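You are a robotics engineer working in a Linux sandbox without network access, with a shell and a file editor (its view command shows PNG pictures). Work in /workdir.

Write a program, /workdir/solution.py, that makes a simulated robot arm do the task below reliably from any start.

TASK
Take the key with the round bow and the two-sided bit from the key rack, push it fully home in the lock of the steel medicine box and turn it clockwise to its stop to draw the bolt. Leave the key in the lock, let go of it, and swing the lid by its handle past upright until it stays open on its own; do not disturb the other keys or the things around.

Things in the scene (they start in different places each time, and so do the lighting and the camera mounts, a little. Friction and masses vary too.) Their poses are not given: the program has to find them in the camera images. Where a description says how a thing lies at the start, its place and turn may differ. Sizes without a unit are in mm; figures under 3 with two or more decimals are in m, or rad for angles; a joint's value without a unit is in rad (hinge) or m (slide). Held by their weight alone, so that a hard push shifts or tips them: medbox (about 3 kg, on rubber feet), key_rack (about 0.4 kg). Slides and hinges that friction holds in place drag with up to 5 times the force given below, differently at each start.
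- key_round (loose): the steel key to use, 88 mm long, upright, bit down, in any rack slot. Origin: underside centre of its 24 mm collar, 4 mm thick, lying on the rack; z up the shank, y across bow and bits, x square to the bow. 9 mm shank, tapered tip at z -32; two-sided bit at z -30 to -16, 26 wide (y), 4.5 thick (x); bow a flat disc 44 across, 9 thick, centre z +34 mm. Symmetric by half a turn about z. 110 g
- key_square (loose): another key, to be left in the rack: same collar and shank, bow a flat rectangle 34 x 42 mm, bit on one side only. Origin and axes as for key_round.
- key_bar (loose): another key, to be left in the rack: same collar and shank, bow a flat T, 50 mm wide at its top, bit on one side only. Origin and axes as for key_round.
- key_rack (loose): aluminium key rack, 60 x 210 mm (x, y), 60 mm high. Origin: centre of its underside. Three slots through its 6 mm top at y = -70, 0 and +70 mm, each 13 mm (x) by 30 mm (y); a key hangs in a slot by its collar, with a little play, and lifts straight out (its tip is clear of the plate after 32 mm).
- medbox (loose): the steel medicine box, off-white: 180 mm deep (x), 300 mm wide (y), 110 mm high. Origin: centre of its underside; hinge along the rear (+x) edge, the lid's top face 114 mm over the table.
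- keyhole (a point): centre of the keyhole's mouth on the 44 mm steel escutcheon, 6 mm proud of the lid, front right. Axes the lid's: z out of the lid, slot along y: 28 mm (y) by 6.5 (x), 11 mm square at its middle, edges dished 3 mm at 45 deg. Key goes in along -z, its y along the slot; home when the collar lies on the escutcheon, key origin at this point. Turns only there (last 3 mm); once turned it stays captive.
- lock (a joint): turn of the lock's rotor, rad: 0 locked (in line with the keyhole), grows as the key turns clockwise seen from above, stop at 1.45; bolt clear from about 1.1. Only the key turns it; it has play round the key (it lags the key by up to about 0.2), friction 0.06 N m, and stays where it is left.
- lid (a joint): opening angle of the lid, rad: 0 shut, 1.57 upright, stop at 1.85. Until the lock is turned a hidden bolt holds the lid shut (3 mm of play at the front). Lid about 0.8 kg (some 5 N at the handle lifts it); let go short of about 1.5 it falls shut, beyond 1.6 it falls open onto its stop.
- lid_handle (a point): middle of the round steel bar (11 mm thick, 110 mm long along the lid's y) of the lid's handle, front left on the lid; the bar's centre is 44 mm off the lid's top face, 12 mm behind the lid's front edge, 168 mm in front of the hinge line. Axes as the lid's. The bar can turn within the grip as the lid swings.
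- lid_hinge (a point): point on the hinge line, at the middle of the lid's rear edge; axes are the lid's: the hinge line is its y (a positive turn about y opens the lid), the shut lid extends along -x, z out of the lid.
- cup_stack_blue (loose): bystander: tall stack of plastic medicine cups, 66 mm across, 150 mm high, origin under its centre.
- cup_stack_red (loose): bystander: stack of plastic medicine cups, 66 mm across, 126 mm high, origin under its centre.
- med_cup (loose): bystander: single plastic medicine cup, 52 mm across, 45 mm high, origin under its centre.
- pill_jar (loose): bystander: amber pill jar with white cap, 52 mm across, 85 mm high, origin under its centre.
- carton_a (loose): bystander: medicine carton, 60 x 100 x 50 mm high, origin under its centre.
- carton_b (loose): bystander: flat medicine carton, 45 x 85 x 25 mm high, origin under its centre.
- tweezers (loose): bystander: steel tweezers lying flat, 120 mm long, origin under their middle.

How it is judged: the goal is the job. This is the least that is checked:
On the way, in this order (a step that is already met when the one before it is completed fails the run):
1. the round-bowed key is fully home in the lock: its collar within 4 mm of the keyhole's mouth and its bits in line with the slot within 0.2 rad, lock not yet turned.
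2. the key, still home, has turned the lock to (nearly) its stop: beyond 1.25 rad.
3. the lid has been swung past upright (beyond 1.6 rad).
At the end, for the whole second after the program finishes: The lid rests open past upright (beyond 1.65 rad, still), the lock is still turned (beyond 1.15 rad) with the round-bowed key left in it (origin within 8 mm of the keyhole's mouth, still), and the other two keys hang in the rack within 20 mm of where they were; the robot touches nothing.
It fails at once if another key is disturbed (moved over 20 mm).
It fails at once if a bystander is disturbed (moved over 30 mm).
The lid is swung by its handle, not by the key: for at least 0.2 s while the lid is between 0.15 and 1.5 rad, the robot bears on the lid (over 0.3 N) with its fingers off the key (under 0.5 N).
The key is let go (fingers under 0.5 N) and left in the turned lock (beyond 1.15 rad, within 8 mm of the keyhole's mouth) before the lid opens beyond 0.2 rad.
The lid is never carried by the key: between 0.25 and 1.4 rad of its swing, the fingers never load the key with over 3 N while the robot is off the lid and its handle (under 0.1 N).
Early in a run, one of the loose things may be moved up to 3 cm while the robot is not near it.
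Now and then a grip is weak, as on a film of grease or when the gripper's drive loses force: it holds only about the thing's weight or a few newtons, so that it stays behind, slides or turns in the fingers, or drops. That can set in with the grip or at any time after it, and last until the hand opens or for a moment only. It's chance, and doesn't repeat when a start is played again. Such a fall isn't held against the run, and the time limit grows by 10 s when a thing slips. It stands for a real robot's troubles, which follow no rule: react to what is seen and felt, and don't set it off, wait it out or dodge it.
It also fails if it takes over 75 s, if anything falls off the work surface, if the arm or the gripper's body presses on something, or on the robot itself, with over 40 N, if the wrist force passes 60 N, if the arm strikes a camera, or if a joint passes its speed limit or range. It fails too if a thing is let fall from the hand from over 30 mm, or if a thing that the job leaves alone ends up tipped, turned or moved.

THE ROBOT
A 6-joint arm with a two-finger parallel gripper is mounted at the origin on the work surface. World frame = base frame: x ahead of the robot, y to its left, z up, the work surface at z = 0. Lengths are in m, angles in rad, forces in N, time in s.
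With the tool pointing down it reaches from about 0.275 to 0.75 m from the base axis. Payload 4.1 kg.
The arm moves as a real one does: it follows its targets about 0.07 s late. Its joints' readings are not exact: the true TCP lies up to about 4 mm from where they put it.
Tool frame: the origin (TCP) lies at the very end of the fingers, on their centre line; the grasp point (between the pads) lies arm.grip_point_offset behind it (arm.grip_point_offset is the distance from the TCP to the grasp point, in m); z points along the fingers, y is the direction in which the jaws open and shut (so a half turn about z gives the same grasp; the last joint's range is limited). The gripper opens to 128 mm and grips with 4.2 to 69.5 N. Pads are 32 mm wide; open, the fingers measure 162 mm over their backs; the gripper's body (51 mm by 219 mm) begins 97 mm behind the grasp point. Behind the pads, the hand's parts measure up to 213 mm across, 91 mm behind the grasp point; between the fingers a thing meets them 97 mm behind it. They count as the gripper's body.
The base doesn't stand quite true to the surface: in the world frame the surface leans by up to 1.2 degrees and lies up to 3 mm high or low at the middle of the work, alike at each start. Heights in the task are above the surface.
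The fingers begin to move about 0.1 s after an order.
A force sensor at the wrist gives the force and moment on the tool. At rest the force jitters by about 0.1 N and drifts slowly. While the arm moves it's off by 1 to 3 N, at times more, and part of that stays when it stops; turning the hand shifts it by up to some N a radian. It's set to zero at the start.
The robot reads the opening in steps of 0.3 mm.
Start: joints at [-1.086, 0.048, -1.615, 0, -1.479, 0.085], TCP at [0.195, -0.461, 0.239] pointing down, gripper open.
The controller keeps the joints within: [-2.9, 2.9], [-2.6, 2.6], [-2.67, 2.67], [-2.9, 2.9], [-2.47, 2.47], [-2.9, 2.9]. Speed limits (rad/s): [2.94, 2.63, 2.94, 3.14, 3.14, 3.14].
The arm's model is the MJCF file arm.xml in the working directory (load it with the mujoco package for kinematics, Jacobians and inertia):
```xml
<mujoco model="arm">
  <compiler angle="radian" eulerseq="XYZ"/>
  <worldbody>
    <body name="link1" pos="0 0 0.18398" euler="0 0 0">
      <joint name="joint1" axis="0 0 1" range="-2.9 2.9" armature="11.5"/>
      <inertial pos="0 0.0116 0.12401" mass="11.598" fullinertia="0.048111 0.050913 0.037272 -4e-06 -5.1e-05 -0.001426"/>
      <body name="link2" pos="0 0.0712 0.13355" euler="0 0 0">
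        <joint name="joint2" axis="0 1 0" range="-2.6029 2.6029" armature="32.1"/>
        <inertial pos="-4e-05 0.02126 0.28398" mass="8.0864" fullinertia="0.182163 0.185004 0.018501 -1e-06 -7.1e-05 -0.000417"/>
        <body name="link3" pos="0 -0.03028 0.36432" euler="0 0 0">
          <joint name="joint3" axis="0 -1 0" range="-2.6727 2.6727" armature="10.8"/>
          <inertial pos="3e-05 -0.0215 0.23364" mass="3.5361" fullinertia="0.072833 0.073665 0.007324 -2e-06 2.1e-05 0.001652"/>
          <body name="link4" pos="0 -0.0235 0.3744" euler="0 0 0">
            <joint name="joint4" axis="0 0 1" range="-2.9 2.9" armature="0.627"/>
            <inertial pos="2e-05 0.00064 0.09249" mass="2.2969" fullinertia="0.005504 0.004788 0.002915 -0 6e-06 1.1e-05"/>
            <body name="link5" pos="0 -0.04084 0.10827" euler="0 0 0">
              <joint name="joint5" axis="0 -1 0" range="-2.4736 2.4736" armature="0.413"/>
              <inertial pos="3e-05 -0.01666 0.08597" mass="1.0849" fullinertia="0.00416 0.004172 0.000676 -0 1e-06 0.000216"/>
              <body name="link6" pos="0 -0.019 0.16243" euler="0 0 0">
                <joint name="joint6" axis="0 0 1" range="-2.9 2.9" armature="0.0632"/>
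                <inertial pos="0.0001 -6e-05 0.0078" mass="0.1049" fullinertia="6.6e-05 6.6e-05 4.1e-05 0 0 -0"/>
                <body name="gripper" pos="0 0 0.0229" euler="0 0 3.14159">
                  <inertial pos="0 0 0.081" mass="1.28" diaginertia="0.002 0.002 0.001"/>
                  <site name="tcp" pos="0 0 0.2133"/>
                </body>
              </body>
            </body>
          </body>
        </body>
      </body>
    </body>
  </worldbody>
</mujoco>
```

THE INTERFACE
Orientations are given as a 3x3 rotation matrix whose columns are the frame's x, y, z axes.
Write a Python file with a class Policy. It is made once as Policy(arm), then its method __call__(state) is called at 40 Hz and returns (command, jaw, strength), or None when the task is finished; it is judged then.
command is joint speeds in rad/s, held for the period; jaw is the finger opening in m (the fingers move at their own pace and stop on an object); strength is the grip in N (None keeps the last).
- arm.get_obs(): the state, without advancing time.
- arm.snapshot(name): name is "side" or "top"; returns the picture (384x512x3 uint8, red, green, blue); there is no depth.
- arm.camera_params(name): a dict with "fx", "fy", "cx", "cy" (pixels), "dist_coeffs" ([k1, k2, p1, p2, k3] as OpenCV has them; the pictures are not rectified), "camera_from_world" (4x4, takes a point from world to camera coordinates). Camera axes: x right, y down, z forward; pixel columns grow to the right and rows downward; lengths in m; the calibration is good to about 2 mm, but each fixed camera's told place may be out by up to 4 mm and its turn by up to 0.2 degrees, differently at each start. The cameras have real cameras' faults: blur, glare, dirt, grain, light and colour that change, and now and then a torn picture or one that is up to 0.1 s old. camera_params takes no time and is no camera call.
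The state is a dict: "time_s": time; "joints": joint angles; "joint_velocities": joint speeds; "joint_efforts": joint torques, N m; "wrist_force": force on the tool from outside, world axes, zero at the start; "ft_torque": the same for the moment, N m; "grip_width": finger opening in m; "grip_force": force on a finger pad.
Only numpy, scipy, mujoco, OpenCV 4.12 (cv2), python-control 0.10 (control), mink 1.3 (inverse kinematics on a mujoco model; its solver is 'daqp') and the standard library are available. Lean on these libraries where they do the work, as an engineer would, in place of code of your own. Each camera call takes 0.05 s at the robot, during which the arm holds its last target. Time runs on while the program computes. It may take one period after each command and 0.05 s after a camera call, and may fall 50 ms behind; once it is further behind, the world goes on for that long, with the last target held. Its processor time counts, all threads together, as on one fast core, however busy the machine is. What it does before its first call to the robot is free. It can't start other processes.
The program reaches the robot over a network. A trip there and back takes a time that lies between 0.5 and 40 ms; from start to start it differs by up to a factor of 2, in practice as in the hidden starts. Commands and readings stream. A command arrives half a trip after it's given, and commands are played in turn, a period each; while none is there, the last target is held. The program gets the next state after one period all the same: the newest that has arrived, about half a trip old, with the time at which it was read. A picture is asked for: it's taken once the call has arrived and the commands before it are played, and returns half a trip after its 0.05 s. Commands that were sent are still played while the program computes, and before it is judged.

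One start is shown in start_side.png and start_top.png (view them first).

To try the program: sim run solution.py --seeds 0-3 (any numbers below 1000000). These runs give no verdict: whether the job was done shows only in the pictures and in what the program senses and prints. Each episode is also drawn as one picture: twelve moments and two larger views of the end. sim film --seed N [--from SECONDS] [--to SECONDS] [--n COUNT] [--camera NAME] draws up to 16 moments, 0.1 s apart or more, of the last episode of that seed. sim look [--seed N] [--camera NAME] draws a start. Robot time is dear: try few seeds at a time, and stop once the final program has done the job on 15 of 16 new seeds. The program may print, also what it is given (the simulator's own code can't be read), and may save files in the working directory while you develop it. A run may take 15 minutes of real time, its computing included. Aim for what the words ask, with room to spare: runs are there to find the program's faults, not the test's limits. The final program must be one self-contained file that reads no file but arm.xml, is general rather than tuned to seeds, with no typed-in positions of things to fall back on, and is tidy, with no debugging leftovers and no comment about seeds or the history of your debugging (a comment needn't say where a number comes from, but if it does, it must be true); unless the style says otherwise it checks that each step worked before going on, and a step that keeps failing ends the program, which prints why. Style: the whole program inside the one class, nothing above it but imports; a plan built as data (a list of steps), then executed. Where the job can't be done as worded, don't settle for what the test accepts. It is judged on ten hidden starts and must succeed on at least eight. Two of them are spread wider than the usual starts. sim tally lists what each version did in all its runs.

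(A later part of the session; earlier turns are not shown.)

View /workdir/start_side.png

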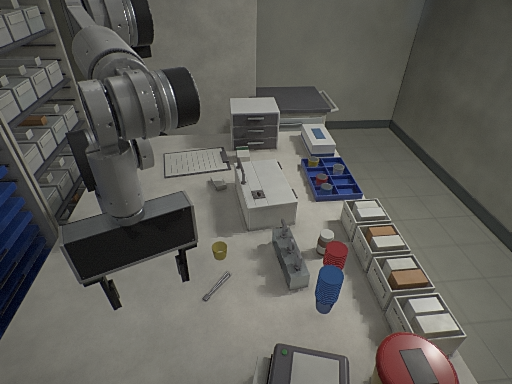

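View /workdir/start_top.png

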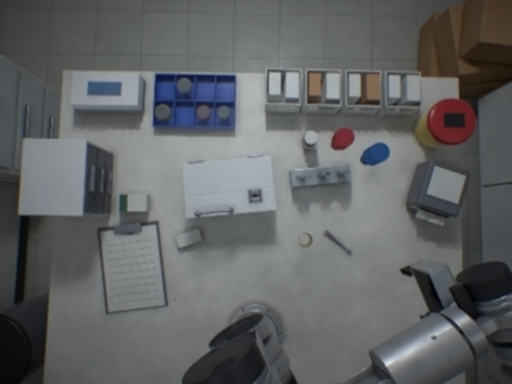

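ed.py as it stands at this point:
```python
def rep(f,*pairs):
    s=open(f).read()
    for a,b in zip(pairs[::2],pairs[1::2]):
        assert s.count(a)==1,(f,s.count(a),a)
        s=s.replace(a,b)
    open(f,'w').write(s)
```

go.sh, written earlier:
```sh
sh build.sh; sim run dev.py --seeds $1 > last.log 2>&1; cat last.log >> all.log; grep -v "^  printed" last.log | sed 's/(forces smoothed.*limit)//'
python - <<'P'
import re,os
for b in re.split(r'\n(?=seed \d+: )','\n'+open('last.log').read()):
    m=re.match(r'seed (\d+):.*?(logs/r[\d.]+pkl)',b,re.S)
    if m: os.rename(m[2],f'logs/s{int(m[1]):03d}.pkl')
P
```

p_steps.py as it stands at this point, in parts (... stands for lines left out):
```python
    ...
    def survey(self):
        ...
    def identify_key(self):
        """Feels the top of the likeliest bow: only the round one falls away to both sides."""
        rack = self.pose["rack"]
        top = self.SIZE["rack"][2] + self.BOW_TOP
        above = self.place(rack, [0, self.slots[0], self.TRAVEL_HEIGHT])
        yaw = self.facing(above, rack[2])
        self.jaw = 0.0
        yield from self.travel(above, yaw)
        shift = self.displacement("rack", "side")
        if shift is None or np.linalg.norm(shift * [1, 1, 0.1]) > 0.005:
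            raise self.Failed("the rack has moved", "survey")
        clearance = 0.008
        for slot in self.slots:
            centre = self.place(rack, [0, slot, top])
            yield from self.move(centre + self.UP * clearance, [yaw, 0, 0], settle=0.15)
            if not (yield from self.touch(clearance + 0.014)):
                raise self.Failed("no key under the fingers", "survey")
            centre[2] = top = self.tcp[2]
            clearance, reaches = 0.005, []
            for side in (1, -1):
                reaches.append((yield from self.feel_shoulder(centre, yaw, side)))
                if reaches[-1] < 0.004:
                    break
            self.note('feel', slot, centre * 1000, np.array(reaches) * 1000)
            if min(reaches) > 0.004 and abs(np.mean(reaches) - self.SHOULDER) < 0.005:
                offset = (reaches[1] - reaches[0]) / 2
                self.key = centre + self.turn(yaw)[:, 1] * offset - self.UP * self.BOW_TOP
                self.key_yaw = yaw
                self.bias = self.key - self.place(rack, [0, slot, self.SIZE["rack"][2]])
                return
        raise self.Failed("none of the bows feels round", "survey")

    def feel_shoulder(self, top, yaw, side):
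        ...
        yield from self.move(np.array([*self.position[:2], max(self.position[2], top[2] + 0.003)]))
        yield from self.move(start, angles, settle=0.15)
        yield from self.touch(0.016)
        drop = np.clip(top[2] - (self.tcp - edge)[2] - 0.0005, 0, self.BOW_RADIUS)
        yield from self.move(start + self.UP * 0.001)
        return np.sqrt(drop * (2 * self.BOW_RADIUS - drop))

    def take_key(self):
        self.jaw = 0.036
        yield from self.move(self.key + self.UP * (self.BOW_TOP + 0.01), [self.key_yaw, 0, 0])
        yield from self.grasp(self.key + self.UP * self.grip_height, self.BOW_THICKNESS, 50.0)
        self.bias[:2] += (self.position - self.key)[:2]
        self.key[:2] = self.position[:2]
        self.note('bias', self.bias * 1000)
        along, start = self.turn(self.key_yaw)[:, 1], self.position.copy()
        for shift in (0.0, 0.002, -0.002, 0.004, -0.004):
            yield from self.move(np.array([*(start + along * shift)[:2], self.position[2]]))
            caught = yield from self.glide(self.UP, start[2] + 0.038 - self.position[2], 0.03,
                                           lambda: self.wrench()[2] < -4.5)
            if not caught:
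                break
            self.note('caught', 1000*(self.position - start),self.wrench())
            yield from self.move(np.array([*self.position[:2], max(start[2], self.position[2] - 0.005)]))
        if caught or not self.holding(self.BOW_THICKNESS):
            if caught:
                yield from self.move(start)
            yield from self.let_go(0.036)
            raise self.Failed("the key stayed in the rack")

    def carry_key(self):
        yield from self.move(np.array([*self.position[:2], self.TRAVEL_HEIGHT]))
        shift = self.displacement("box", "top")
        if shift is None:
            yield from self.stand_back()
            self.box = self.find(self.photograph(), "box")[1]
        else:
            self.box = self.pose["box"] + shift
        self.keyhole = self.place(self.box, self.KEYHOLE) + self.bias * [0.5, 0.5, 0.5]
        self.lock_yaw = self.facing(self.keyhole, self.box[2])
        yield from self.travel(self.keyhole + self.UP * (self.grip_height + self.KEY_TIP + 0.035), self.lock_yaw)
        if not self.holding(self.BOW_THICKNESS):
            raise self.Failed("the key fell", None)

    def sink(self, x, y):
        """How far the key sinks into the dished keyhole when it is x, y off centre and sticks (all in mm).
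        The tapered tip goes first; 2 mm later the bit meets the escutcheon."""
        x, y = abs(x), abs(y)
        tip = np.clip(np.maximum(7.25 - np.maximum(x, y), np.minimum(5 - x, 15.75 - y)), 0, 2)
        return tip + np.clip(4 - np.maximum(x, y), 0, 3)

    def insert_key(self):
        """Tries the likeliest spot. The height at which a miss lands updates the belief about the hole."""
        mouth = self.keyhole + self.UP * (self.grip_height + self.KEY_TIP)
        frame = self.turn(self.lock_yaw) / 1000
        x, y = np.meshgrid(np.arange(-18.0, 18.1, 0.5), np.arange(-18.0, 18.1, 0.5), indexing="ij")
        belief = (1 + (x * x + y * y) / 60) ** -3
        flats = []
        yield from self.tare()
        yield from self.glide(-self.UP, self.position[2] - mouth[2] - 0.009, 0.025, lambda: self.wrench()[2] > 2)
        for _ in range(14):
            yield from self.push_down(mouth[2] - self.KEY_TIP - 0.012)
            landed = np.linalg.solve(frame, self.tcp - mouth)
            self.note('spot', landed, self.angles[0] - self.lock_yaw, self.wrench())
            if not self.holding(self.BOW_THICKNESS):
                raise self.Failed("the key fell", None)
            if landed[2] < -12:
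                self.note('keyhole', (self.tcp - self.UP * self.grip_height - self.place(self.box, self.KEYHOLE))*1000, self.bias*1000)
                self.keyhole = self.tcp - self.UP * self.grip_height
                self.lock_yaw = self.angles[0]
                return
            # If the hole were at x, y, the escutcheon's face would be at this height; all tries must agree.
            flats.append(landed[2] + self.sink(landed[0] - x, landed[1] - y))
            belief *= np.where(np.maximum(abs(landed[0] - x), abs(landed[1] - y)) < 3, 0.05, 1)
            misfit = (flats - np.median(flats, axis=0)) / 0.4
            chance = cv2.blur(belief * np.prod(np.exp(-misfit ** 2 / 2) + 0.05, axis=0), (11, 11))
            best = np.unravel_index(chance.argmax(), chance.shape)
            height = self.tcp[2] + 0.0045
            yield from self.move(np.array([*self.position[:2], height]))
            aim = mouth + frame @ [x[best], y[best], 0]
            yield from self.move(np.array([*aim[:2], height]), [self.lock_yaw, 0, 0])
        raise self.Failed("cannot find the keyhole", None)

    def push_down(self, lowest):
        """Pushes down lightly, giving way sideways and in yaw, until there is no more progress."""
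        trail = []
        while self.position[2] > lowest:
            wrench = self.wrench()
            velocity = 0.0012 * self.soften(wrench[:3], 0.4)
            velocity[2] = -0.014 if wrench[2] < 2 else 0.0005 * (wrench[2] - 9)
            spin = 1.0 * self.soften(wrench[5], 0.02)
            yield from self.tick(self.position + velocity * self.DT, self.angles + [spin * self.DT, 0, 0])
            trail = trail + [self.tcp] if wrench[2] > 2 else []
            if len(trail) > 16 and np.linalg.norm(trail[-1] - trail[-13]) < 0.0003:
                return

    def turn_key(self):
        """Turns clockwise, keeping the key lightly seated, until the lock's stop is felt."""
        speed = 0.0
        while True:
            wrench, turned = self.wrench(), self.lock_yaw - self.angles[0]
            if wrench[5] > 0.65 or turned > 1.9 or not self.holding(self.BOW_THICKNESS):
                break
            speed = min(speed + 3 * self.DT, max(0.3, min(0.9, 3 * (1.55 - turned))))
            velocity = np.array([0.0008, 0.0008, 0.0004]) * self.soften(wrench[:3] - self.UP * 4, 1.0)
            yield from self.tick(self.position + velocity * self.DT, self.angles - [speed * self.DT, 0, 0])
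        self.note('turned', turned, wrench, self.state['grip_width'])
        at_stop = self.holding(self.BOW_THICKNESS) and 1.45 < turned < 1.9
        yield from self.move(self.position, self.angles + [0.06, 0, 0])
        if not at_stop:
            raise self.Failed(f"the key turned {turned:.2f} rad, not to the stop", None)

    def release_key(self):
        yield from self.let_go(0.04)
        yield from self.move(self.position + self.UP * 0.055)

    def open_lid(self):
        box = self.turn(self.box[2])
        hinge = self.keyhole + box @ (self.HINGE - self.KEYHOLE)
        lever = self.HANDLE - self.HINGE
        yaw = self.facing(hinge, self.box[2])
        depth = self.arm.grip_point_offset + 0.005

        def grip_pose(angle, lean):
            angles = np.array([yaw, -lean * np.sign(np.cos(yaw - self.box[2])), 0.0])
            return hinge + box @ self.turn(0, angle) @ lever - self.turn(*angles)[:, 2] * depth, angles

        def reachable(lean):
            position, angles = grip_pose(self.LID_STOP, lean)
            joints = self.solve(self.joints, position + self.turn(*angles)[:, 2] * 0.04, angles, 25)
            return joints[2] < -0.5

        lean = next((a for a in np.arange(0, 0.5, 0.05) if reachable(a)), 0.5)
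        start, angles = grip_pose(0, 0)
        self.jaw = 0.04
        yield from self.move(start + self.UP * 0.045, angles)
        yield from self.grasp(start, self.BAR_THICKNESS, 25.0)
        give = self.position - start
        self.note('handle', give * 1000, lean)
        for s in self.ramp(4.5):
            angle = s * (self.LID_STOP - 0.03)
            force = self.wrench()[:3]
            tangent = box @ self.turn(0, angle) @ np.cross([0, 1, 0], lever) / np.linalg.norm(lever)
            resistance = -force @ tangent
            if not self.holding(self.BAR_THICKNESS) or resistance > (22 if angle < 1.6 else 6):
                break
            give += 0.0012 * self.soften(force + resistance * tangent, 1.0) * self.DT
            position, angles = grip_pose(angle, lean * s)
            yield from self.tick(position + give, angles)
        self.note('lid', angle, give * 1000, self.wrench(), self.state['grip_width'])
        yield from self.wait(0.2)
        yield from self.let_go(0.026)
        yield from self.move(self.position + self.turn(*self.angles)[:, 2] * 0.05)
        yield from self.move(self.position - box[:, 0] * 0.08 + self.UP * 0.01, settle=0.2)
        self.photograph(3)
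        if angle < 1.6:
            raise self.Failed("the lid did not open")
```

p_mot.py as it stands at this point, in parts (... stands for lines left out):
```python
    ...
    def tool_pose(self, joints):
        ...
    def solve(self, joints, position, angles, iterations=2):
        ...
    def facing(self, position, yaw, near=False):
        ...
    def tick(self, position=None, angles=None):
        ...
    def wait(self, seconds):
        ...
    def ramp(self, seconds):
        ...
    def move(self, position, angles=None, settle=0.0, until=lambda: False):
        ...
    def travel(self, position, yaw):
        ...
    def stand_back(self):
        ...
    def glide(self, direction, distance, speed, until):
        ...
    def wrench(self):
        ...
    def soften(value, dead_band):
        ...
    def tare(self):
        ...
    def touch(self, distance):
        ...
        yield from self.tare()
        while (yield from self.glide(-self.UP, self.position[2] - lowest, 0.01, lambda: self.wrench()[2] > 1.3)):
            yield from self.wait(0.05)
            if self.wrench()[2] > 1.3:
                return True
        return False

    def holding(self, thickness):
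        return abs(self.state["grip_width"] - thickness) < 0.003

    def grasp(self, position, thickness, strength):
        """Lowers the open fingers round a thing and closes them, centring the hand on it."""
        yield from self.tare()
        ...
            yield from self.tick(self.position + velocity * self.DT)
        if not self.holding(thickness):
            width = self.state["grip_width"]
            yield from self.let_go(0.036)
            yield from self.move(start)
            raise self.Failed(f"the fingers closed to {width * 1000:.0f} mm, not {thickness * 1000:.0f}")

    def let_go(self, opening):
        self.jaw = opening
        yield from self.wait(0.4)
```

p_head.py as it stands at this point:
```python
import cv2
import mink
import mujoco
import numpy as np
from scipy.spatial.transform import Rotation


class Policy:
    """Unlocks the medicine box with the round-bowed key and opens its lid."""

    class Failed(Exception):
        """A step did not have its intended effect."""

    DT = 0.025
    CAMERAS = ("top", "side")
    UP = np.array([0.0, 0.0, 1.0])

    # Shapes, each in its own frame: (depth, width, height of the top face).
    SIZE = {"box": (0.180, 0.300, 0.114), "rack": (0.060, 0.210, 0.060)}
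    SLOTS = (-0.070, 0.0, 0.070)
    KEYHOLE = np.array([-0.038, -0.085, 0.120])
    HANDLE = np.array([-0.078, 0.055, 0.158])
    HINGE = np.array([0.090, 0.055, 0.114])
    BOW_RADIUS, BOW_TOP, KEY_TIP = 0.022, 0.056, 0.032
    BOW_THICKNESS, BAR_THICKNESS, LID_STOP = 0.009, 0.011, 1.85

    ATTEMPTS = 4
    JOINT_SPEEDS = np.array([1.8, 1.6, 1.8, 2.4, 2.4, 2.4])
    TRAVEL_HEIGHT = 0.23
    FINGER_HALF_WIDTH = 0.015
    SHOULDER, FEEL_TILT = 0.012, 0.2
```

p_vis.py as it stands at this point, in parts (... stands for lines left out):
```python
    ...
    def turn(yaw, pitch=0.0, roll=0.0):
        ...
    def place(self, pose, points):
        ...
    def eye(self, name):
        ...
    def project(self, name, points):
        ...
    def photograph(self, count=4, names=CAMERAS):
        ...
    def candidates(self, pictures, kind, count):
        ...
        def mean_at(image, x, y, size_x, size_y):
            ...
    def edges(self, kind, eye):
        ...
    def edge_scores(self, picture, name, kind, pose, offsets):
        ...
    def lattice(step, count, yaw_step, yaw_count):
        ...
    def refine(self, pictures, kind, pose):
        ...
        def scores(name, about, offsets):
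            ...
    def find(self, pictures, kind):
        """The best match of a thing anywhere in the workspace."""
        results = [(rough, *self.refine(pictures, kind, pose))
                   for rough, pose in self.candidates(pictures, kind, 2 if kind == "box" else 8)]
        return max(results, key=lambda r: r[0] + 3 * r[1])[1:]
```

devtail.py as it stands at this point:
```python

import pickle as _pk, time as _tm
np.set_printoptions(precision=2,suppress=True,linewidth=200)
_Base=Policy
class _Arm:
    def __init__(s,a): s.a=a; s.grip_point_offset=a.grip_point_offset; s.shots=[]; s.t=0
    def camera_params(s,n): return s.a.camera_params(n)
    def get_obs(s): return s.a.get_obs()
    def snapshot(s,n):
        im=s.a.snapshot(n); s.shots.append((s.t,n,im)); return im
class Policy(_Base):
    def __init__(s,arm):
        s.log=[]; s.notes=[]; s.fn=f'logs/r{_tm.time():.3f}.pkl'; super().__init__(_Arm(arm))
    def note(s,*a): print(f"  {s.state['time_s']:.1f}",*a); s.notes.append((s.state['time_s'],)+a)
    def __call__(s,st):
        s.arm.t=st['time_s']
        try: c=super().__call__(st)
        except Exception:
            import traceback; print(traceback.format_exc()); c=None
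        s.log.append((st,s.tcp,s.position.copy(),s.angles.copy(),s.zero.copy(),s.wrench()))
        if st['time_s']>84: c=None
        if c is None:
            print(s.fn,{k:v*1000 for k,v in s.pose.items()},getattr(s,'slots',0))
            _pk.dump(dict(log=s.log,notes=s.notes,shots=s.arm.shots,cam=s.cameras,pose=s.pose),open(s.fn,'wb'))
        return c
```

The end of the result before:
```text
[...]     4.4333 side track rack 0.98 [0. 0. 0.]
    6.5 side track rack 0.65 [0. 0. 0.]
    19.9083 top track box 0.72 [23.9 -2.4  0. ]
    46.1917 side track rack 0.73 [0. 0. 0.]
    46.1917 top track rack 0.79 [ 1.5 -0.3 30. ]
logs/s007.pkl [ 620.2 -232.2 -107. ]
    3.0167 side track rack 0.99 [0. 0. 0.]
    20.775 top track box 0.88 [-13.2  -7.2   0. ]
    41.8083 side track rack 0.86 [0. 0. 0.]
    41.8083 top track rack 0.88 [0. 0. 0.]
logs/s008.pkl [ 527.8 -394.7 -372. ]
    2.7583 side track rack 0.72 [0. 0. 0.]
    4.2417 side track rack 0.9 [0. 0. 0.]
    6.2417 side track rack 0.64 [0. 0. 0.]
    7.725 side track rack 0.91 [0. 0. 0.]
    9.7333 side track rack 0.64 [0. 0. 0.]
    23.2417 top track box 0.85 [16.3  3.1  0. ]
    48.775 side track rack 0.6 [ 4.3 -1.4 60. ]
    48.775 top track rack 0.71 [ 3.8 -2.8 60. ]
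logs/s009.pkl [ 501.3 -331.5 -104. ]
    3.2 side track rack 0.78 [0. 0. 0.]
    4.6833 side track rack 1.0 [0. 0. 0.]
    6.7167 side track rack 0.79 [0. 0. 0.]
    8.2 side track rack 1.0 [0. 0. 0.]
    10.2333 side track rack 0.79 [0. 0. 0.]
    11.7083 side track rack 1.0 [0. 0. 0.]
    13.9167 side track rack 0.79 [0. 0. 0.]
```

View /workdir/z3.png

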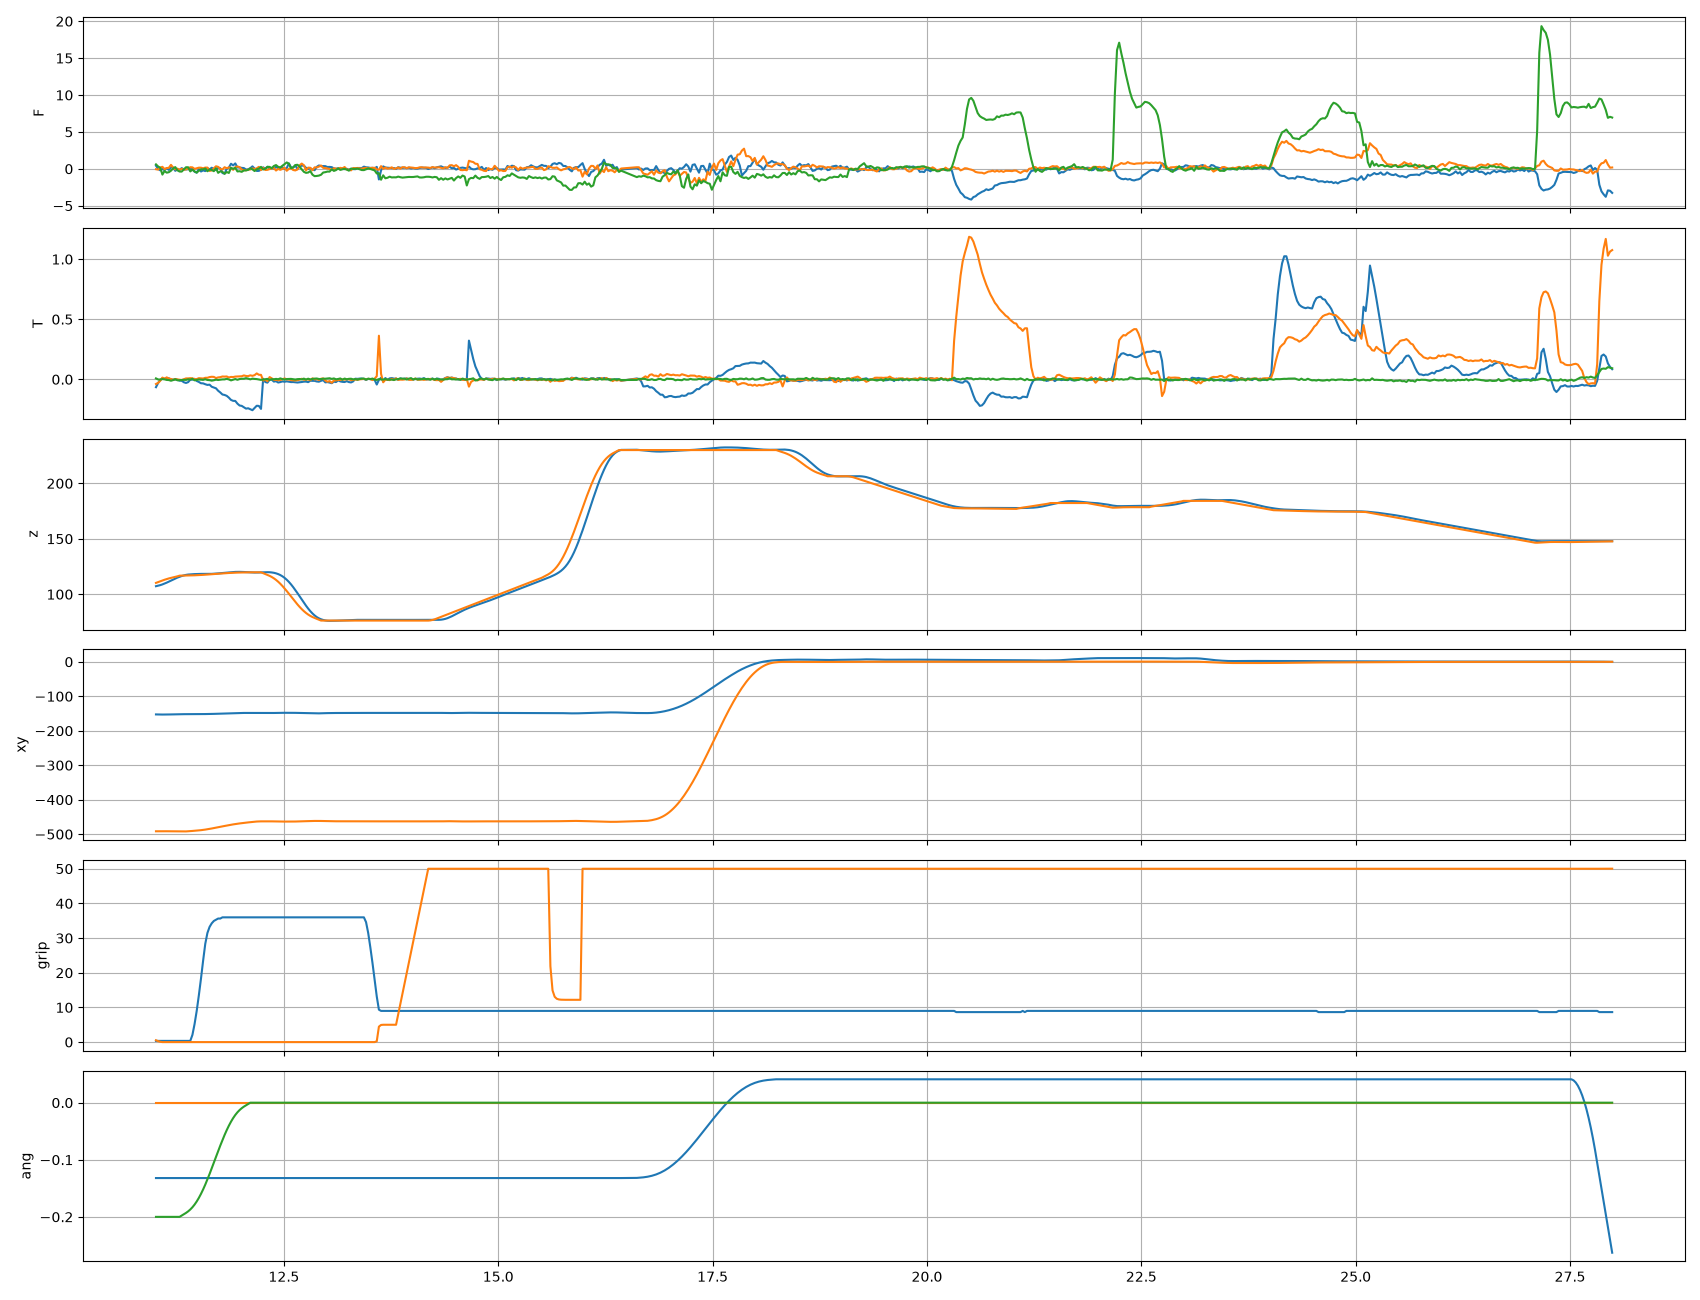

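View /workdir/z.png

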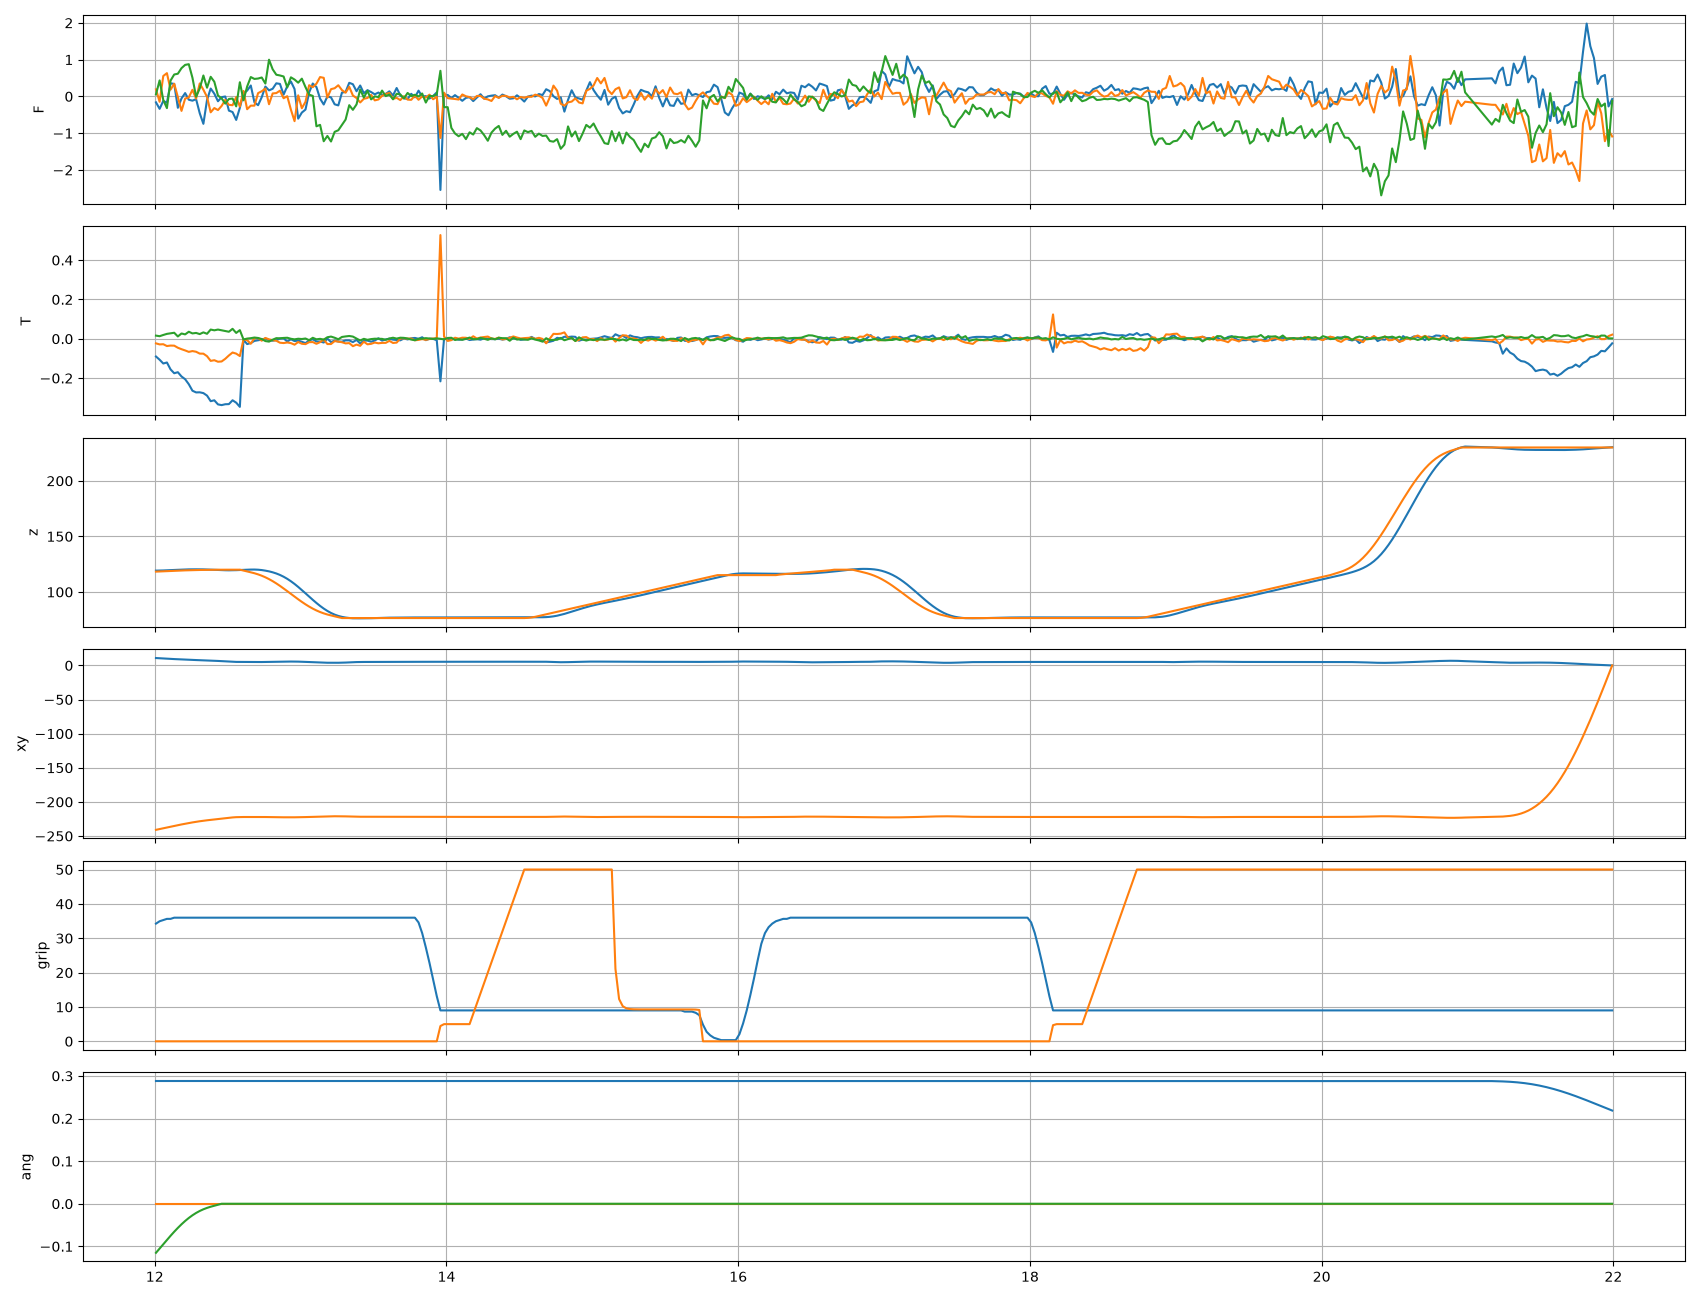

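```bash
cd /workdir; python - <<'E'
from ed import rep
s=open('p_steps.py').read()
a=s.index('    def take_key'); b=s.index('    def sink')
s=s[:a]+'''    def take_key(self):
        """Grips the bow by its faces and draws the key out of its slot."""
        self.jaw = 0.036
        yield from self.move(self.key + self.UP * (self.BOW_TOP + 0.008), [self.key_yaw, 0, 0])
        yield from self.grasp(self.key + self.UP * self.grip_height, self.BOW_THICKNESS, self.KEY_GRIP)
        self.key[:2] = self.position[:2]
        self.note('bias', (self.key - self.slot) * 1000)
        start, along = self.position.copy(), self.turn(self.key_yaw)[:, 1]
        along = along * np.copysign(1, (self.slot - self.key) @ along)
        for shift in (0.0, 0.002, -0.002, 0.004, -0.004):
            yield from self.move(np.array([*(start + along * shift)[:2], self.position[2]]))
            stopped = yield from self.glide(self.UP, start[2] + 0.017 - self.position[2], 0.022,
                                            lambda: self.wrench()[2] < -2.8 or self.slipping())
            if not stopped or self.slipping():
                break
            # The bit has caught under the rack's plate: drop back and try a little further along.
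            self.note('caught', 1000*(self.position - start),self.wrench())
            yield from self.move(np.array([*self.position[:2], max(start[2], self.position[2] - 0.006)]))
        if not stopped:
            stopped = yield from self.move(np.array([*self.position[:2], self.TRAVEL_HEIGHT]), until=self.slipping)
        if stopped:
            yield from self.put_back(start)
            raise self.Failed("the key did not come out with the hand")

    def put_back(self, position):
        """Lowers the key, or what is left of the grip on it, into the rack and lets go."""
        yield from self.move(np.array([*self.position[:2], min(self.position[2], position[2] + 0.036)]))
        yield from self.glide(-self.UP, self.position[2] - position[2], 0.04,
                              lambda: self.wrench()[2] > 3 or not self.holding(self.BOW_THICKNESS))
        yield from self.let_go(0.036)

    def carry_key(self):
        shift = self.displacement("box", "top")
        if shift is None:
            yield from self.stand_back()
            self.box = self.find(self.photograph(), "box")[1]
        else:
            self.box = self.pose["box"] + shift
        # Part of the error felt at the rack is the cameras' and the arm's, and so recurs at the box.
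        self.keyhole = self.place(self.box, self.KEYHOLE) + self.ARM_OFFSET + (self.key - self.slot) * [0.6, 0.6, 0]
        self.lock_yaw, self.face = self.facing(self.keyhole, self.box[2]), 0.0
        above = self.keyhole + self.UP * (self.grip_height + self.KEY_TIP + 0.035)
        yield from self.move(above, [self.lock_yaw, 0, 0], settle=0.1)
        self.check_key()

    def check_key(self):
        if not self.holding(self.BOW_THICKNESS):
            raise self.Failed("the key has fallen out of the fingers", None)

'''+s[b:]
a=s.index('    def insert_key'); b=s.index('    def release_key')
s=s[:a]+'''    def insert_key(self):
        """Tries the likeliest spot. The height at which a miss lands updates the belief about the hole."""
        mouth = self.keyhole + self.UP * (self.grip_height + self.KEY_TIP)
        frame = self.turn(self.lock_yaw) / 1000
        x, y = np.meshgrid(np.arange(-18.0, 18.1, 0.5), np.arange(-18.0, 18.1, 0.5), indexing="ij")
        belief, faces = (1 + (x * x + y * y) / 60) ** -3, []
        yield from self.tare()
        yield from self.glide(-self.UP, self.position[2] - mouth[2] - 0.008, 0.025, lambda: self.wrench()[2] > 2)
        for _ in range(14):
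            yield from self.push_down(mouth[2] - self.KEY_TIP - 0.022)
            seat, landed = self.position.copy(), np.linalg.solve(frame, self.tcp - mouth)
            self.note('spot', landed, self.angles[0] - self.lock_yaw, self.wrench())
            if landed[2] < self.face - 12:
                break
            self.check_key()
            self.face = landed[2]
            # If the hole were at x, y, the escutcheon's face would be at this height; all tries must agree.
            faces.append(landed[2] + self.sink(landed[0] - x, landed[1] - y))
            belief *= np.where(np.maximum(abs(landed[0] - x), abs(landed[1] - y)) < 3, 0.05, 1)
            misfit = (faces - np.median(faces, axis=0)) / 0.4
            chance = cv2.blur(belief * np.prod(np.exp(-misfit ** 2 / 2) + 0.05, axis=0), (11, 11))
            best = np.unravel_index(chance.argmax(), chance.shape)
            yield from self.move(seat + self.UP * 0.0055)
            aim = np.array([*(mouth + frame @ [x[best], y[best], 0])[:2], self.position[2]])
            if (yield from self.move(aim, [self.lock_yaw, 0, 0], until=lambda: np.hypot(*self.wrench()[:2]) > 5)):
                # It will not move sideways, so it is in: it had slid down in the fingers.
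                yield from self.move(seat + self.UP * 0.0055)
                yield from self.push_down(seat[2] - self.KEY_TIP)
                break
        else:
            raise self.Failed("cannot find the keyhole", None)
        self.note('keyhole', (self.tcp - self.UP * self.grip_height - self.place(self.box, self.KEYHOLE) - self.ARM_OFFSET)*1000, (self.key - self.slot)*1000)
        self.keyhole[:2] = self.tcp[:2]
        self.lock_yaw = self.key_yaw = self.angles[0]

    def push_down(self, lowest):
        """Pushes down lightly, giving way sideways and in yaw, until there is no more progress."""
        trail = []
        while self.position[2] > lowest:
            wrench = self.wrench()
            velocity = 0.0012 * self.soften(wrench[:3], 0.4)
            velocity[2] = -0.014 if wrench[2] < 1.5 else 0.0005 * (wrench[2] - 9)
            spin = 1.0 * self.soften(wrench[5], 0.02)
            yield from self.tick(self.position + velocity * self.DT, self.angles + [spin * self.DT, 0, 0])
            trail = trail + [self.tcp] if wrench[2] > 1.5 else []
            stuck = len(trail) > 16 and np.linalg.norm(trail[-1] - trail[-13]) < 0.0003
            sliding = len(trail) > 4 and self.slipping()
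            if stuck or sliding or self.state["grip_width"] < 0.004:
                return

    def turn_key(self):
        """Turns clockwise, keeping the key lightly seated, until the lock's stop is felt."""
        seat = self.keyhole + self.UP * self.grip_height
        if self.jaw > 0 or self.slipping() or abs(self.tcp[2] - seat[2]) > 0.012 and self.tcp[2] > seat[2]:
            yield from self.release_key()
            yield from self.move(seat + self.UP * 0.045, [self.key_yaw, 0, 0])
            yield from self.grasp(seat, self.BOW_THICKNESS, self.KEY_GRIP)
            yield from self.push_down(seat[2] - 0.012)
        speed = 0.0
        while True:
            wrench, turned = self.wrench(), self.lock_yaw - self.angles[0]
            if wrench[5] > 0.65 or turned > 1.95 or not self.holding(self.BOW_THICKNESS, 0.002):
                break
            speed = min(speed + 3 * self.DT, max(0.3, min(0.9, 3 * (1.55 - turned))))
            velocity = np.array([0.0008, 0.0008, 0.0004]) * self.soften(wrench[:3] - self.UP * 4, 1.0)
            velocity[2] *= not self.slipping()
            yield from self.tick(self.position + velocity * self.DT, self.angles - [speed * self.DT, 0, 0])
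        self.note('turned', turned, wrench, self.state['grip_width'])
        held = self.holding(self.BOW_THICKNESS, 0.002)
        yield from self.move(self.position, self.angles + [0.06 if held else 0.15, 0, 0])
        self.key_yaw = self.angles[0]
        if turned > 1.95 and held:
            self.face = (self.tcp[2] - seat[2] - self.KEY_TIP) * 1000
            yield from self.move(self.position + self.UP * 0.01)
            yield from self.move(self.position, [self.lock_yaw, 0, 0], settle=0.1)
            raise self.Failed("the key turns freely, so it is not in the lock", "insert key")
        if turned < 1.48 or not held:
            yield from self.let_go(0.04)
            raise self.Failed(f"the key turned {turned:.2f} rad, not to the stop")

'''+s[b:]
a=s.index('    def release_key'); b=s.index('    def open_lid')
s=s[:a]+'''    def release_key(self):
        yield from self.let_go(0.04)
        yield from self.move(np.array([*self.position[:2], self.keyhole[2] + self.BOW_TOP + 0.02]))

'''+s[b:]
open('p_steps.py','w').write(s)
rep('p_steps.py','abs(self.tcp[2] - seat[2]) > 0.012 and self.tcp[2] > seat[2]','self.tcp[2] > seat[2] + 0.015',
'centre = self.place(rack, [0, slot, top])','centre = self.place(rack, [0, slot, top]) + self.ARM_OFFSET * [1, 1, 0]',
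'self.bias = self.key - self.place(rack, [0, slot, self.SIZE["rack"][2]])','self.slot = centre - self.UP * self.BOW_TOP',
'top = self.SIZE["rack"][2] + self.BOW_TOP','top = self.SIZE["rack"][2] + self.BOW_TOP + self.ARM_OFFSET[2]',
'clearance = 0.008','clearance = 0.006',
'reaches[-1] < 0.004','reaches[-1] < 0.003','min(reaches) > 0.004','min(reaches) > 0.003',
'''        self.photograph(3)
        if angle < 1.6:
            raise self.Failed("the lid did not open")
''','''        if angle < 0.15 and resistance > 22:
            raise self.Failed("the bolt still holds the lid", "turn key")
        shut = self.displacement("box", "side")
        if angle < 1.3:
            raise self.Failed(f"lost the handle at {angle:.2f} rad")
''')
s=open('p_mot.py').read()
a=s.index('    def holding'); b=s.index('    def let_go')
s=s[:a]+'''    def holding(self, thickness, tolerance=0.003):
        return abs(self.state["grip_width"] - thickness) < tolerance

    def slipping(self):
        return self.state["grip_force"] < 0.5 * self.KEY_GRIP

    def grasp(self, position, thickness, strength):
        """Lowers the open fingers round a thing and closes them slowly, the hand giving way so that
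        it centres on the thing instead of shoving it."""
        yield from self.tare()
        start = self.position.copy()
        if (yield from self.move(position, settle=0.25, until=lambda: self.wrench()[2] > 6)):
            yield from self.move(start)
            raise self.Failed("the fingers landed on something")
        yield from self.tare()
        across, along = self.turn(*self.angles)[:, :2].T
        self.strength = 5.0
        for _ in range(120):
            # The moment about the wrist shows a light touch at the fingertips better than the force does.
            push = self.soften(-self.wrench()[3:] @ along / self.SENSOR_TO_PADS, 0.12)
            self.jaw = max(0.0, self.jaw - (0.024 if push == 0 else 0.008) * self.DT)
            yield from self.tick(self.position + across * np.clip(0.05 * push, -0.01, 0.01) * self.DT)
            if self.state["grip_width"] < thickness + 0.001:
                break
        self.jaw = 0.0
        for self.strength in np.linspace(5.0, strength, 14):
            velocity = np.array([0.002, 0.002, 0.0004]) * self.soften(self.wrench()[:3], np.array([0.4, 0.4, 1.0]))
            yield from self.tick(self.position + velocity * self.DT)
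        yield from self.wait(0.1)
        if not self.holding(thickness):
            width = self.state["grip_width"]
            yield from self.let_go(0.036)
            yield from self.move(start)
            raise self.Failed(f"the fingers closed to {width * 1000:.0f} mm, not {thickness * 1000:.0f}")

'''+s[b:]
open('p_mot.py','w').write(s)
rep('p_head.py','TRAVEL_HEIGHT = 0.23','TRAVEL_HEIGHT = 0.22\n    KEY_GRIP = 60.0\n    SENSOR_TO_PADS = 0.21\n    ARM_OFFSET = np.array([-0.004, 0.001, -0.002])  # where the arm feels things, less where the cameras see them','0.012, 0.2','0.011, 0.2')
rep('p_vis.py','r[0] + 3 * r[1]','r[0] + 5 * r[1]')
rep('devtail.py',"""        if c is None:
""","""        gf=st['grip_force']; w=s.jaw==0 and s.strength>20 and st['grip_width']>.004 and gf<.5*s.strength and len(s.log)>12 and max(l[0]['grip_force'] for l in s.log[-12:])>.8*s.strength
        if w and st['time_s']>getattr(s,'lw',0)+1: s.lw=st['time_s']; s.note('WEAK',gf)
        if c is None:
            s.displacement('rack','side')
""")
E
sh go.sh 8-15
```

```text
seed 8: ran (39.08 s, 0.28 s of it while the program computed)
  peaks : {'wrist_N': 18.56, 'joint_speed': 0.6}
      2.7 track rack 0.7 [0. 0. 0.]
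      10.7 feel -0.07 [ 498.37 -458.95  109.8 ] [ 8.01 15.  ]
      14.4 bias [1.34 3.23 0.  ]
      16.2 track box 0.85 [16.28  3.09  0.  ]
      22.6 spot [  0.61  -0.02 -31.93] -1.3877787807814457e-17 [-0.06 -0.36  8.97 -0.07 -0.04  0.  ]
      22.6 keyhole [1.41 1.98 0.07] [1.34 3.23 0.  ]
      25.0 turned 1.6214165321641199 [0.31 1.53 2.02 0.34 0.1  0.69] 0.00865
      30.6 handle [-1.2  -0.77 -0.32] 0.0
      35.1 lid 1.82 [-1.51  4.21  5.05] [-0.53  0.27 -0.41  0.17  0.42  0.34] 0.01038
      37.5 track box 0.21 [ 15.87 -39.15   0.  ]
    Done after 37.5 s
      37.5 track rack 0.75 [0. 0. 0.]
    logs/r1799215957.453.pkl {'box': array([515.19,  69.07,  97.  ]), 'rack': array([ 527.81, -394.74, -372.  ])} [-0.07, 0.0, 0.07]
seed 9: ran (40.53 s, 0.38 s of it while the program computed)
  peaks : {'wrist_N': 18.48, 'joint_speed': 0.6}
      3.1 track rack 0.7 [0. 0. 0.]
      10.7 feel -0.07 [ 490.01 -400.12  110.56] [11.2  10.16]
      14.5 bias [ 0.49 -0.59  0.  ]
      16.3 track box 0.89 [18.86  7.03  0.  ]
      24.0 spot [ -0.01  -3.58 -29.59] -0.00028497998373322453 [-0.44  1.04  9.01  0.26  0.1   0.  ]
      24.0 keyhole [-0.09 -3.92  2.41] [ 0.49 -0.59  0.  ]
      26.5 turned 1.62891653216412 [ 0.62 -0.26  2.83 -0.07  0.    0.67] 0.00865
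      32.0 handle [ 0.76 -0.1   0.13] 0.15000000000000002
      36.6 lid 1.82 [ 2.7  -1.09  4.88] [-1.5   1.04 -1.69  0.25  0.76 -0.16] 0.01038
      38.9 track box 0.18 [ 0.21  4.5  60.  ]
    Done after 38.9 s
      38.9 track rack 0.76 [0. 0. 0.]
    logs/r1799215957.453.pkl {'box': array([ 560.39,  197.98, -107.  ]), 'rack': array([ 501.28, -331.5 , -104.  ])} [-0.07, 0.07, 0.0]
seed 10: ran (50.87 s, 0.29 s of it while the program computed)
  peaks : {'wrist_N': 19.25, 'joint_speed': 0.56}
      3.2 track rack 0.88 [0. 0. 0.]
      7.8 feel 0.07 [ 553.83 -238.48  112.65] [0.]
      12.2 feel 0.0 [ 565.05 -307.57  111.92] [0.]
      19.6 feel -0.07 [ 576.27 -376.67  110.75] [ 8.67 14.04]
      23.3 bias [-0.32  2.67  0.  ]
      23.9 caught [ 0.    0.   11.82] [ 0.36  0.04 -4.05 -0.07 -0.06 -0.  ]
      26.1 track box 0.93 [  7.3  -20.91   0.  ]
      30.4 spot [ 0.27  0.12 -1.64] -2.7755575615628914e-17 [-0.59 -0.05  8.29  0.01  0.09 -0.02]
      34.4 spot [ -1.32  -5.73 -31.38] 0.0022198169909363463 [ 0.68 -0.15  8.37 -0.01 -0.13 -0.02]
      34.4 keyhole [-2.4  -3.85  0.62] [-0.32  2.67  0.  ]
      36.8 turned 1.6139165321641198 [ 0.82 -0.43  1.8  -0.01 -0.26  0.67] 0.00865
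      42.4 handle [-0.77 -0.01 -0.34] 0.0
      46.9 lid 1.82 [-0.34  4.92  4.31] [-1.13  0.53 -1.64  0.28  0.44  0.32] 0.01038
      49.2 track box 0.15 [-41.74   7.59 120.  ]
    Done after 49.2 s
      49.2 track rack 0.71 [0. 0. 0.]
    logs/r1799215957.517.pkl {'box': array([ 504.58,  182.1 , -158.  ]), 'rack': array([ 569.05, -308.57,  161.  ])} [0.07, 0.0, -0.07]
seed 11: ran (40.73 s, 0.26 s of it while the program computed)
  peaks : {'wrist_N': 18.51, 'joint_speed': 0.55}
      2.8 track rack 0.98 [0. 0. 0.]
      10.3 feel 0.0 [ 504.93 -223.19  111.85] [10.79 11.14]
      14.2 bias [-0.79  0.41  0.  ]
      14.8 caught [ 0.    0.   11.82] [ 0.31  0.1  -4.71 -0.03 -0.1   0.01]
      15.9 caught [-0.55 -1.92 12.15] [-0.   -0.76 -3.66 -0.01  0.04 -0.01]
      18.1 track box 0.82 [-8.45 26.25  0.  ]
      24.2 spot [  1.84   0.31 -31.27] 0.0 [ 0.17  0.46  8.34  0.04 -0.09 -0.  ]
      24.2 keyhole [1.38 0.41 0.73] [-0.79  0.41  0.  ]
      26.6 turned 1.6289165321641197 [ 1.24 -0.97  3.88 -0.16 -0.32  0.71] 0.00865
      32.2 handle [ 1.21 -0.09  0.34] 0.0
      36.8 lid 1.82 [3.15 0.8  5.17] [-1.19  0.63 -1.37  0.19  0.59 -0.  ] 0.01038
      39.1 track box 0.17 [ 40.36  37.83 -30.  ]
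    Done after 39.1 s
      39.1 track rack 0.81 [0. 0. 0.]
    logs/r1799215957.454.pkl {'box': array([504.77, 117.38, -79.  ]), 'rack': array([ 508.93, -224.19, -277.  ])} [0.0, -0.07, 0.07]
seed 12: ran (46.8 s, 0.32 s of it while the program computed)
  peaks : {'wrist_N': 17.43, 'joint_speed': 0.58}
      2.9 track rack 0.84 [0. 0. 0.]
      10.4 feel -0.07 [ 530.19 -277.86  111.87] [ 6.99 13.41]
      14.4 bias [3.52 2.34 0.  ]
      15.0 caught [ 0.    0.   11.27] [ 0.06 -0.17 -2.81 -0.03 -0.02 -0.01]
      17.2 track box 0.84 [-13.87   9.42   0.  ]
      21.3 spot [ 0.49  0.19 -0.68] 7.357274011604575e-05 [-0.23 -0.25  8.7   0.01  0.02 -0.  ]
      22.9 spot [ 0.57 -5.4  -0.96] 0.0005430857078451701 [-1.07 -0.85  8.7  -0.11  0.25  0.02]
      24.5 spot [-4.46 -1.97  0.84] 0.0 [-1.21 -0.62 10.1  -0.15  0.36 -0.  ]
      26.2 spot [2.25 6.25 1.32] 0.0 [-1.22 -0.22  9.38 -0.11  0.28 -0.  ]
      30.3 spot [  1.78 -10.78 -30.51] 0.0 [ 0.15 -0.67  8.28 -0.19 -0.04 -0.01]
      30.3 keyhole [ 2.45 -9.52  1.49] [3.52 2.34 0.  ]
      32.7 turned 1.6289165321641197 [ 0.02 -0.23  1.01 -0.02 -0.24  0.72] 0.00865
      38.3 handle [-0.21  0.23 -0.26] 0.1
      42.8 lid 1.82 [1.81 1.56 4.62] [-1.06  0.08 -1.35  0.18  0.65  0.05] 0.01038
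      45.2 track box 0.26 [-17.96   3.23 120.  ]
    Done after 45.2 s
      45.2 track rack 0.84 [0. 0. 0.]
    logs/r1799216013.345.pkl {'box': array([ 558.06,  208.59, -133.  ]), 'rack': array([ 553.2 , -211.49, -275.  ])} [-0.07, 0.0, 0.07]
seed 13: ran (43.36 s, 0.34 s of it while the program computed)
  peaks : {'wrist_N': 17.21, 'joint_speed': 0.59}
      2.9 track rack 1.0 [0. 0. 0.]
      10.6 feel 0.0 [ 490.37 -372.24  110.19] [10.82 10.54]
      14.3 bias [ 0.03 -0.15  0.  ]
      16.1 track box 0.85 [ -7.18 -27.94   0.  ]
      20.5 spot [ 0.59  0.19 -1.22] 0.0010832320170278964 [-0.56 -0.72  9.78 -0.07  0.21  0.01]
      22.0 spot [-4.23  0.36  0.26] 0.0 [-1.07 -0.35 11.66 -0.09  0.32  0.01]
      26.8 spot [  1.68  -4.86 -30.57] -2.277587688698235e-06 [-0.51  0.3   8.59  0.06  0.1  -0.  ]
      26.8 keyhole [ 1.22 -5.08  1.43] [ 0.03 -0.15  0.  ]
      29.3 turned 1.6364165321641198 [ 0.04 -1.34  2.41 -0.27  0.07  0.66] 0.00865
      34.9 handle [ 0.2  -0.09 -0.28] 0.2
      39.4 lid 1.82 [2.05 0.11 4.24] [-1.19  0.54 -1.93  0.11  0.8  -0.11] 0.01038
      41.7 track box 0.18 [ -7.75 -33.92   0.  ]
    Done after 41.7 s
      41.7 track rack 0.83 [0. 0. 0.]
    logs/r1799216017.852.pkl {'box': array([585.24, 254.93, -95.  ]), 'rack': array([ 494.37, -373.24, -234.  ])} [0.0, -0.07, 0.07]
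seed 14: ran (38.54 s, 0.29 s of it while the program computed)
  peaks : {'wrist_N': 55.06, 'joint_speed': 0.63}
      3.2 track rack 0.99 [0. 0. 0.]
      10.7 feel 0.0 [ 509.99 -200.1   112.02] [ 9.93 11.84]
      14.4 bias [0.05 0.97 0.  ]
      16.2 track box 0.9 [21.14 -5.47  0.  ]
      22.8 spot [  1.82  -2.44 -30.2 ] -0.00016402644225515725 [-0.43  0.83  9.28  0.28  0.17 -0.  ]
      22.8 keyhole [ 1.91 -1.81  1.8 ] [0.05 0.97 0.  ]
      25.3 turned 1.63641653216412 [ 1.52 -1.7   3.4  -0.42 -0.34  0.73] 0.00865
      30.9 handle [1.7  0.31 0.43] 0.0
      34.6 lid 1.735366153201198 [ 6.51  2.64 13.31] [ 9.77  1.61 40.94  0.46 -2.38 -0.29] 0.01038
      36.9 track box 0.2 [   7.18   27.94 -120.  ]
    Done after 36.9 s
      36.9 track rack 0.77 [0. 0. 0.]
    logs/r1799216018.866.pkl {'box': array([588.28, 181.2 ,  25.  ]), 'rack': array([ 513.99, -201.1 ,  155.  ])} [0.0, 0.07, -0.07]
seed 15: ran (39.07 s, 0.43 s of it while the program computed)
  peaks : {'wrist_N': 17.54, 'joint_speed': 0.57}
      3.1 track rack 0.98 [0. 0. 0.]
      10.6 feel 0.07 [ 554.16 -101.73  112.92] [11.92  9.77]
      14.3 bias [ 0.61 -1.14  0.  ]
      16.1 track box 0.52 [18.88 17.08  0.  ]
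      22.6 spot [  1.22  -2.72 -31.22] 0.0 [ 0.11  0.88  8.94  0.18  0.06 -0.01]
      22.6 keyhole [ 1.45 -3.46  0.78] [ 0.61 -1.14  0.  ]
      25.0 turned 1.6214165321641196 [ 1.24 -0.59  2.53 -0.31 -0.22  0.66] 0.00865
      30.6 handle [ 0.14 -0.12 -0.06] 0.05
      35.1 lid 1.82 [0.83 3.97 4.26] [-0.92  0.1  -1.33  0.14  0.5   0.3 ] 0.01038
      37.5 track box 0.21 [ 15.31   3.29 -30.  ]
    Done after 37.5 s
      37.5 track rack 0.83 [0. 0. 0.]
    logs/r1799216028.847.pkl {'box': array([517.84, 117.7 , -50.  ]), 'rack': array([ 551.94, -172.45,  -89.  ])} [0.07, -0.07, 0.0]
seed 8 drawn, picture: /workdir/pics/film_47_8.png
seed 9 drawn, picture: /workdir/pics/film_47_9.png
seed 10 drawn, picture: /workdir/pics/film_47_10.png
seed 11 drawn, picture: /workdir/pics/film_47_11.png
seed 12 drawn, picture: /workdir/pics/film_47_12.png
seed 13 drawn, picture: /workdir/pics/film_47_13.png
seed 14 drawn, picture: /workdir/pics/film_47_14.png
seed 15 drawn, picture: /workdir/pics/film_47_15.png
8 run
Traceback (most recent call last):
  File "<stdin>", line 4, in <module>
FileNotFoundError: [Errno 2] No such file or directory: 'logs/r1799215957.453.pkl' -> 'logs/s009.pkl'
```

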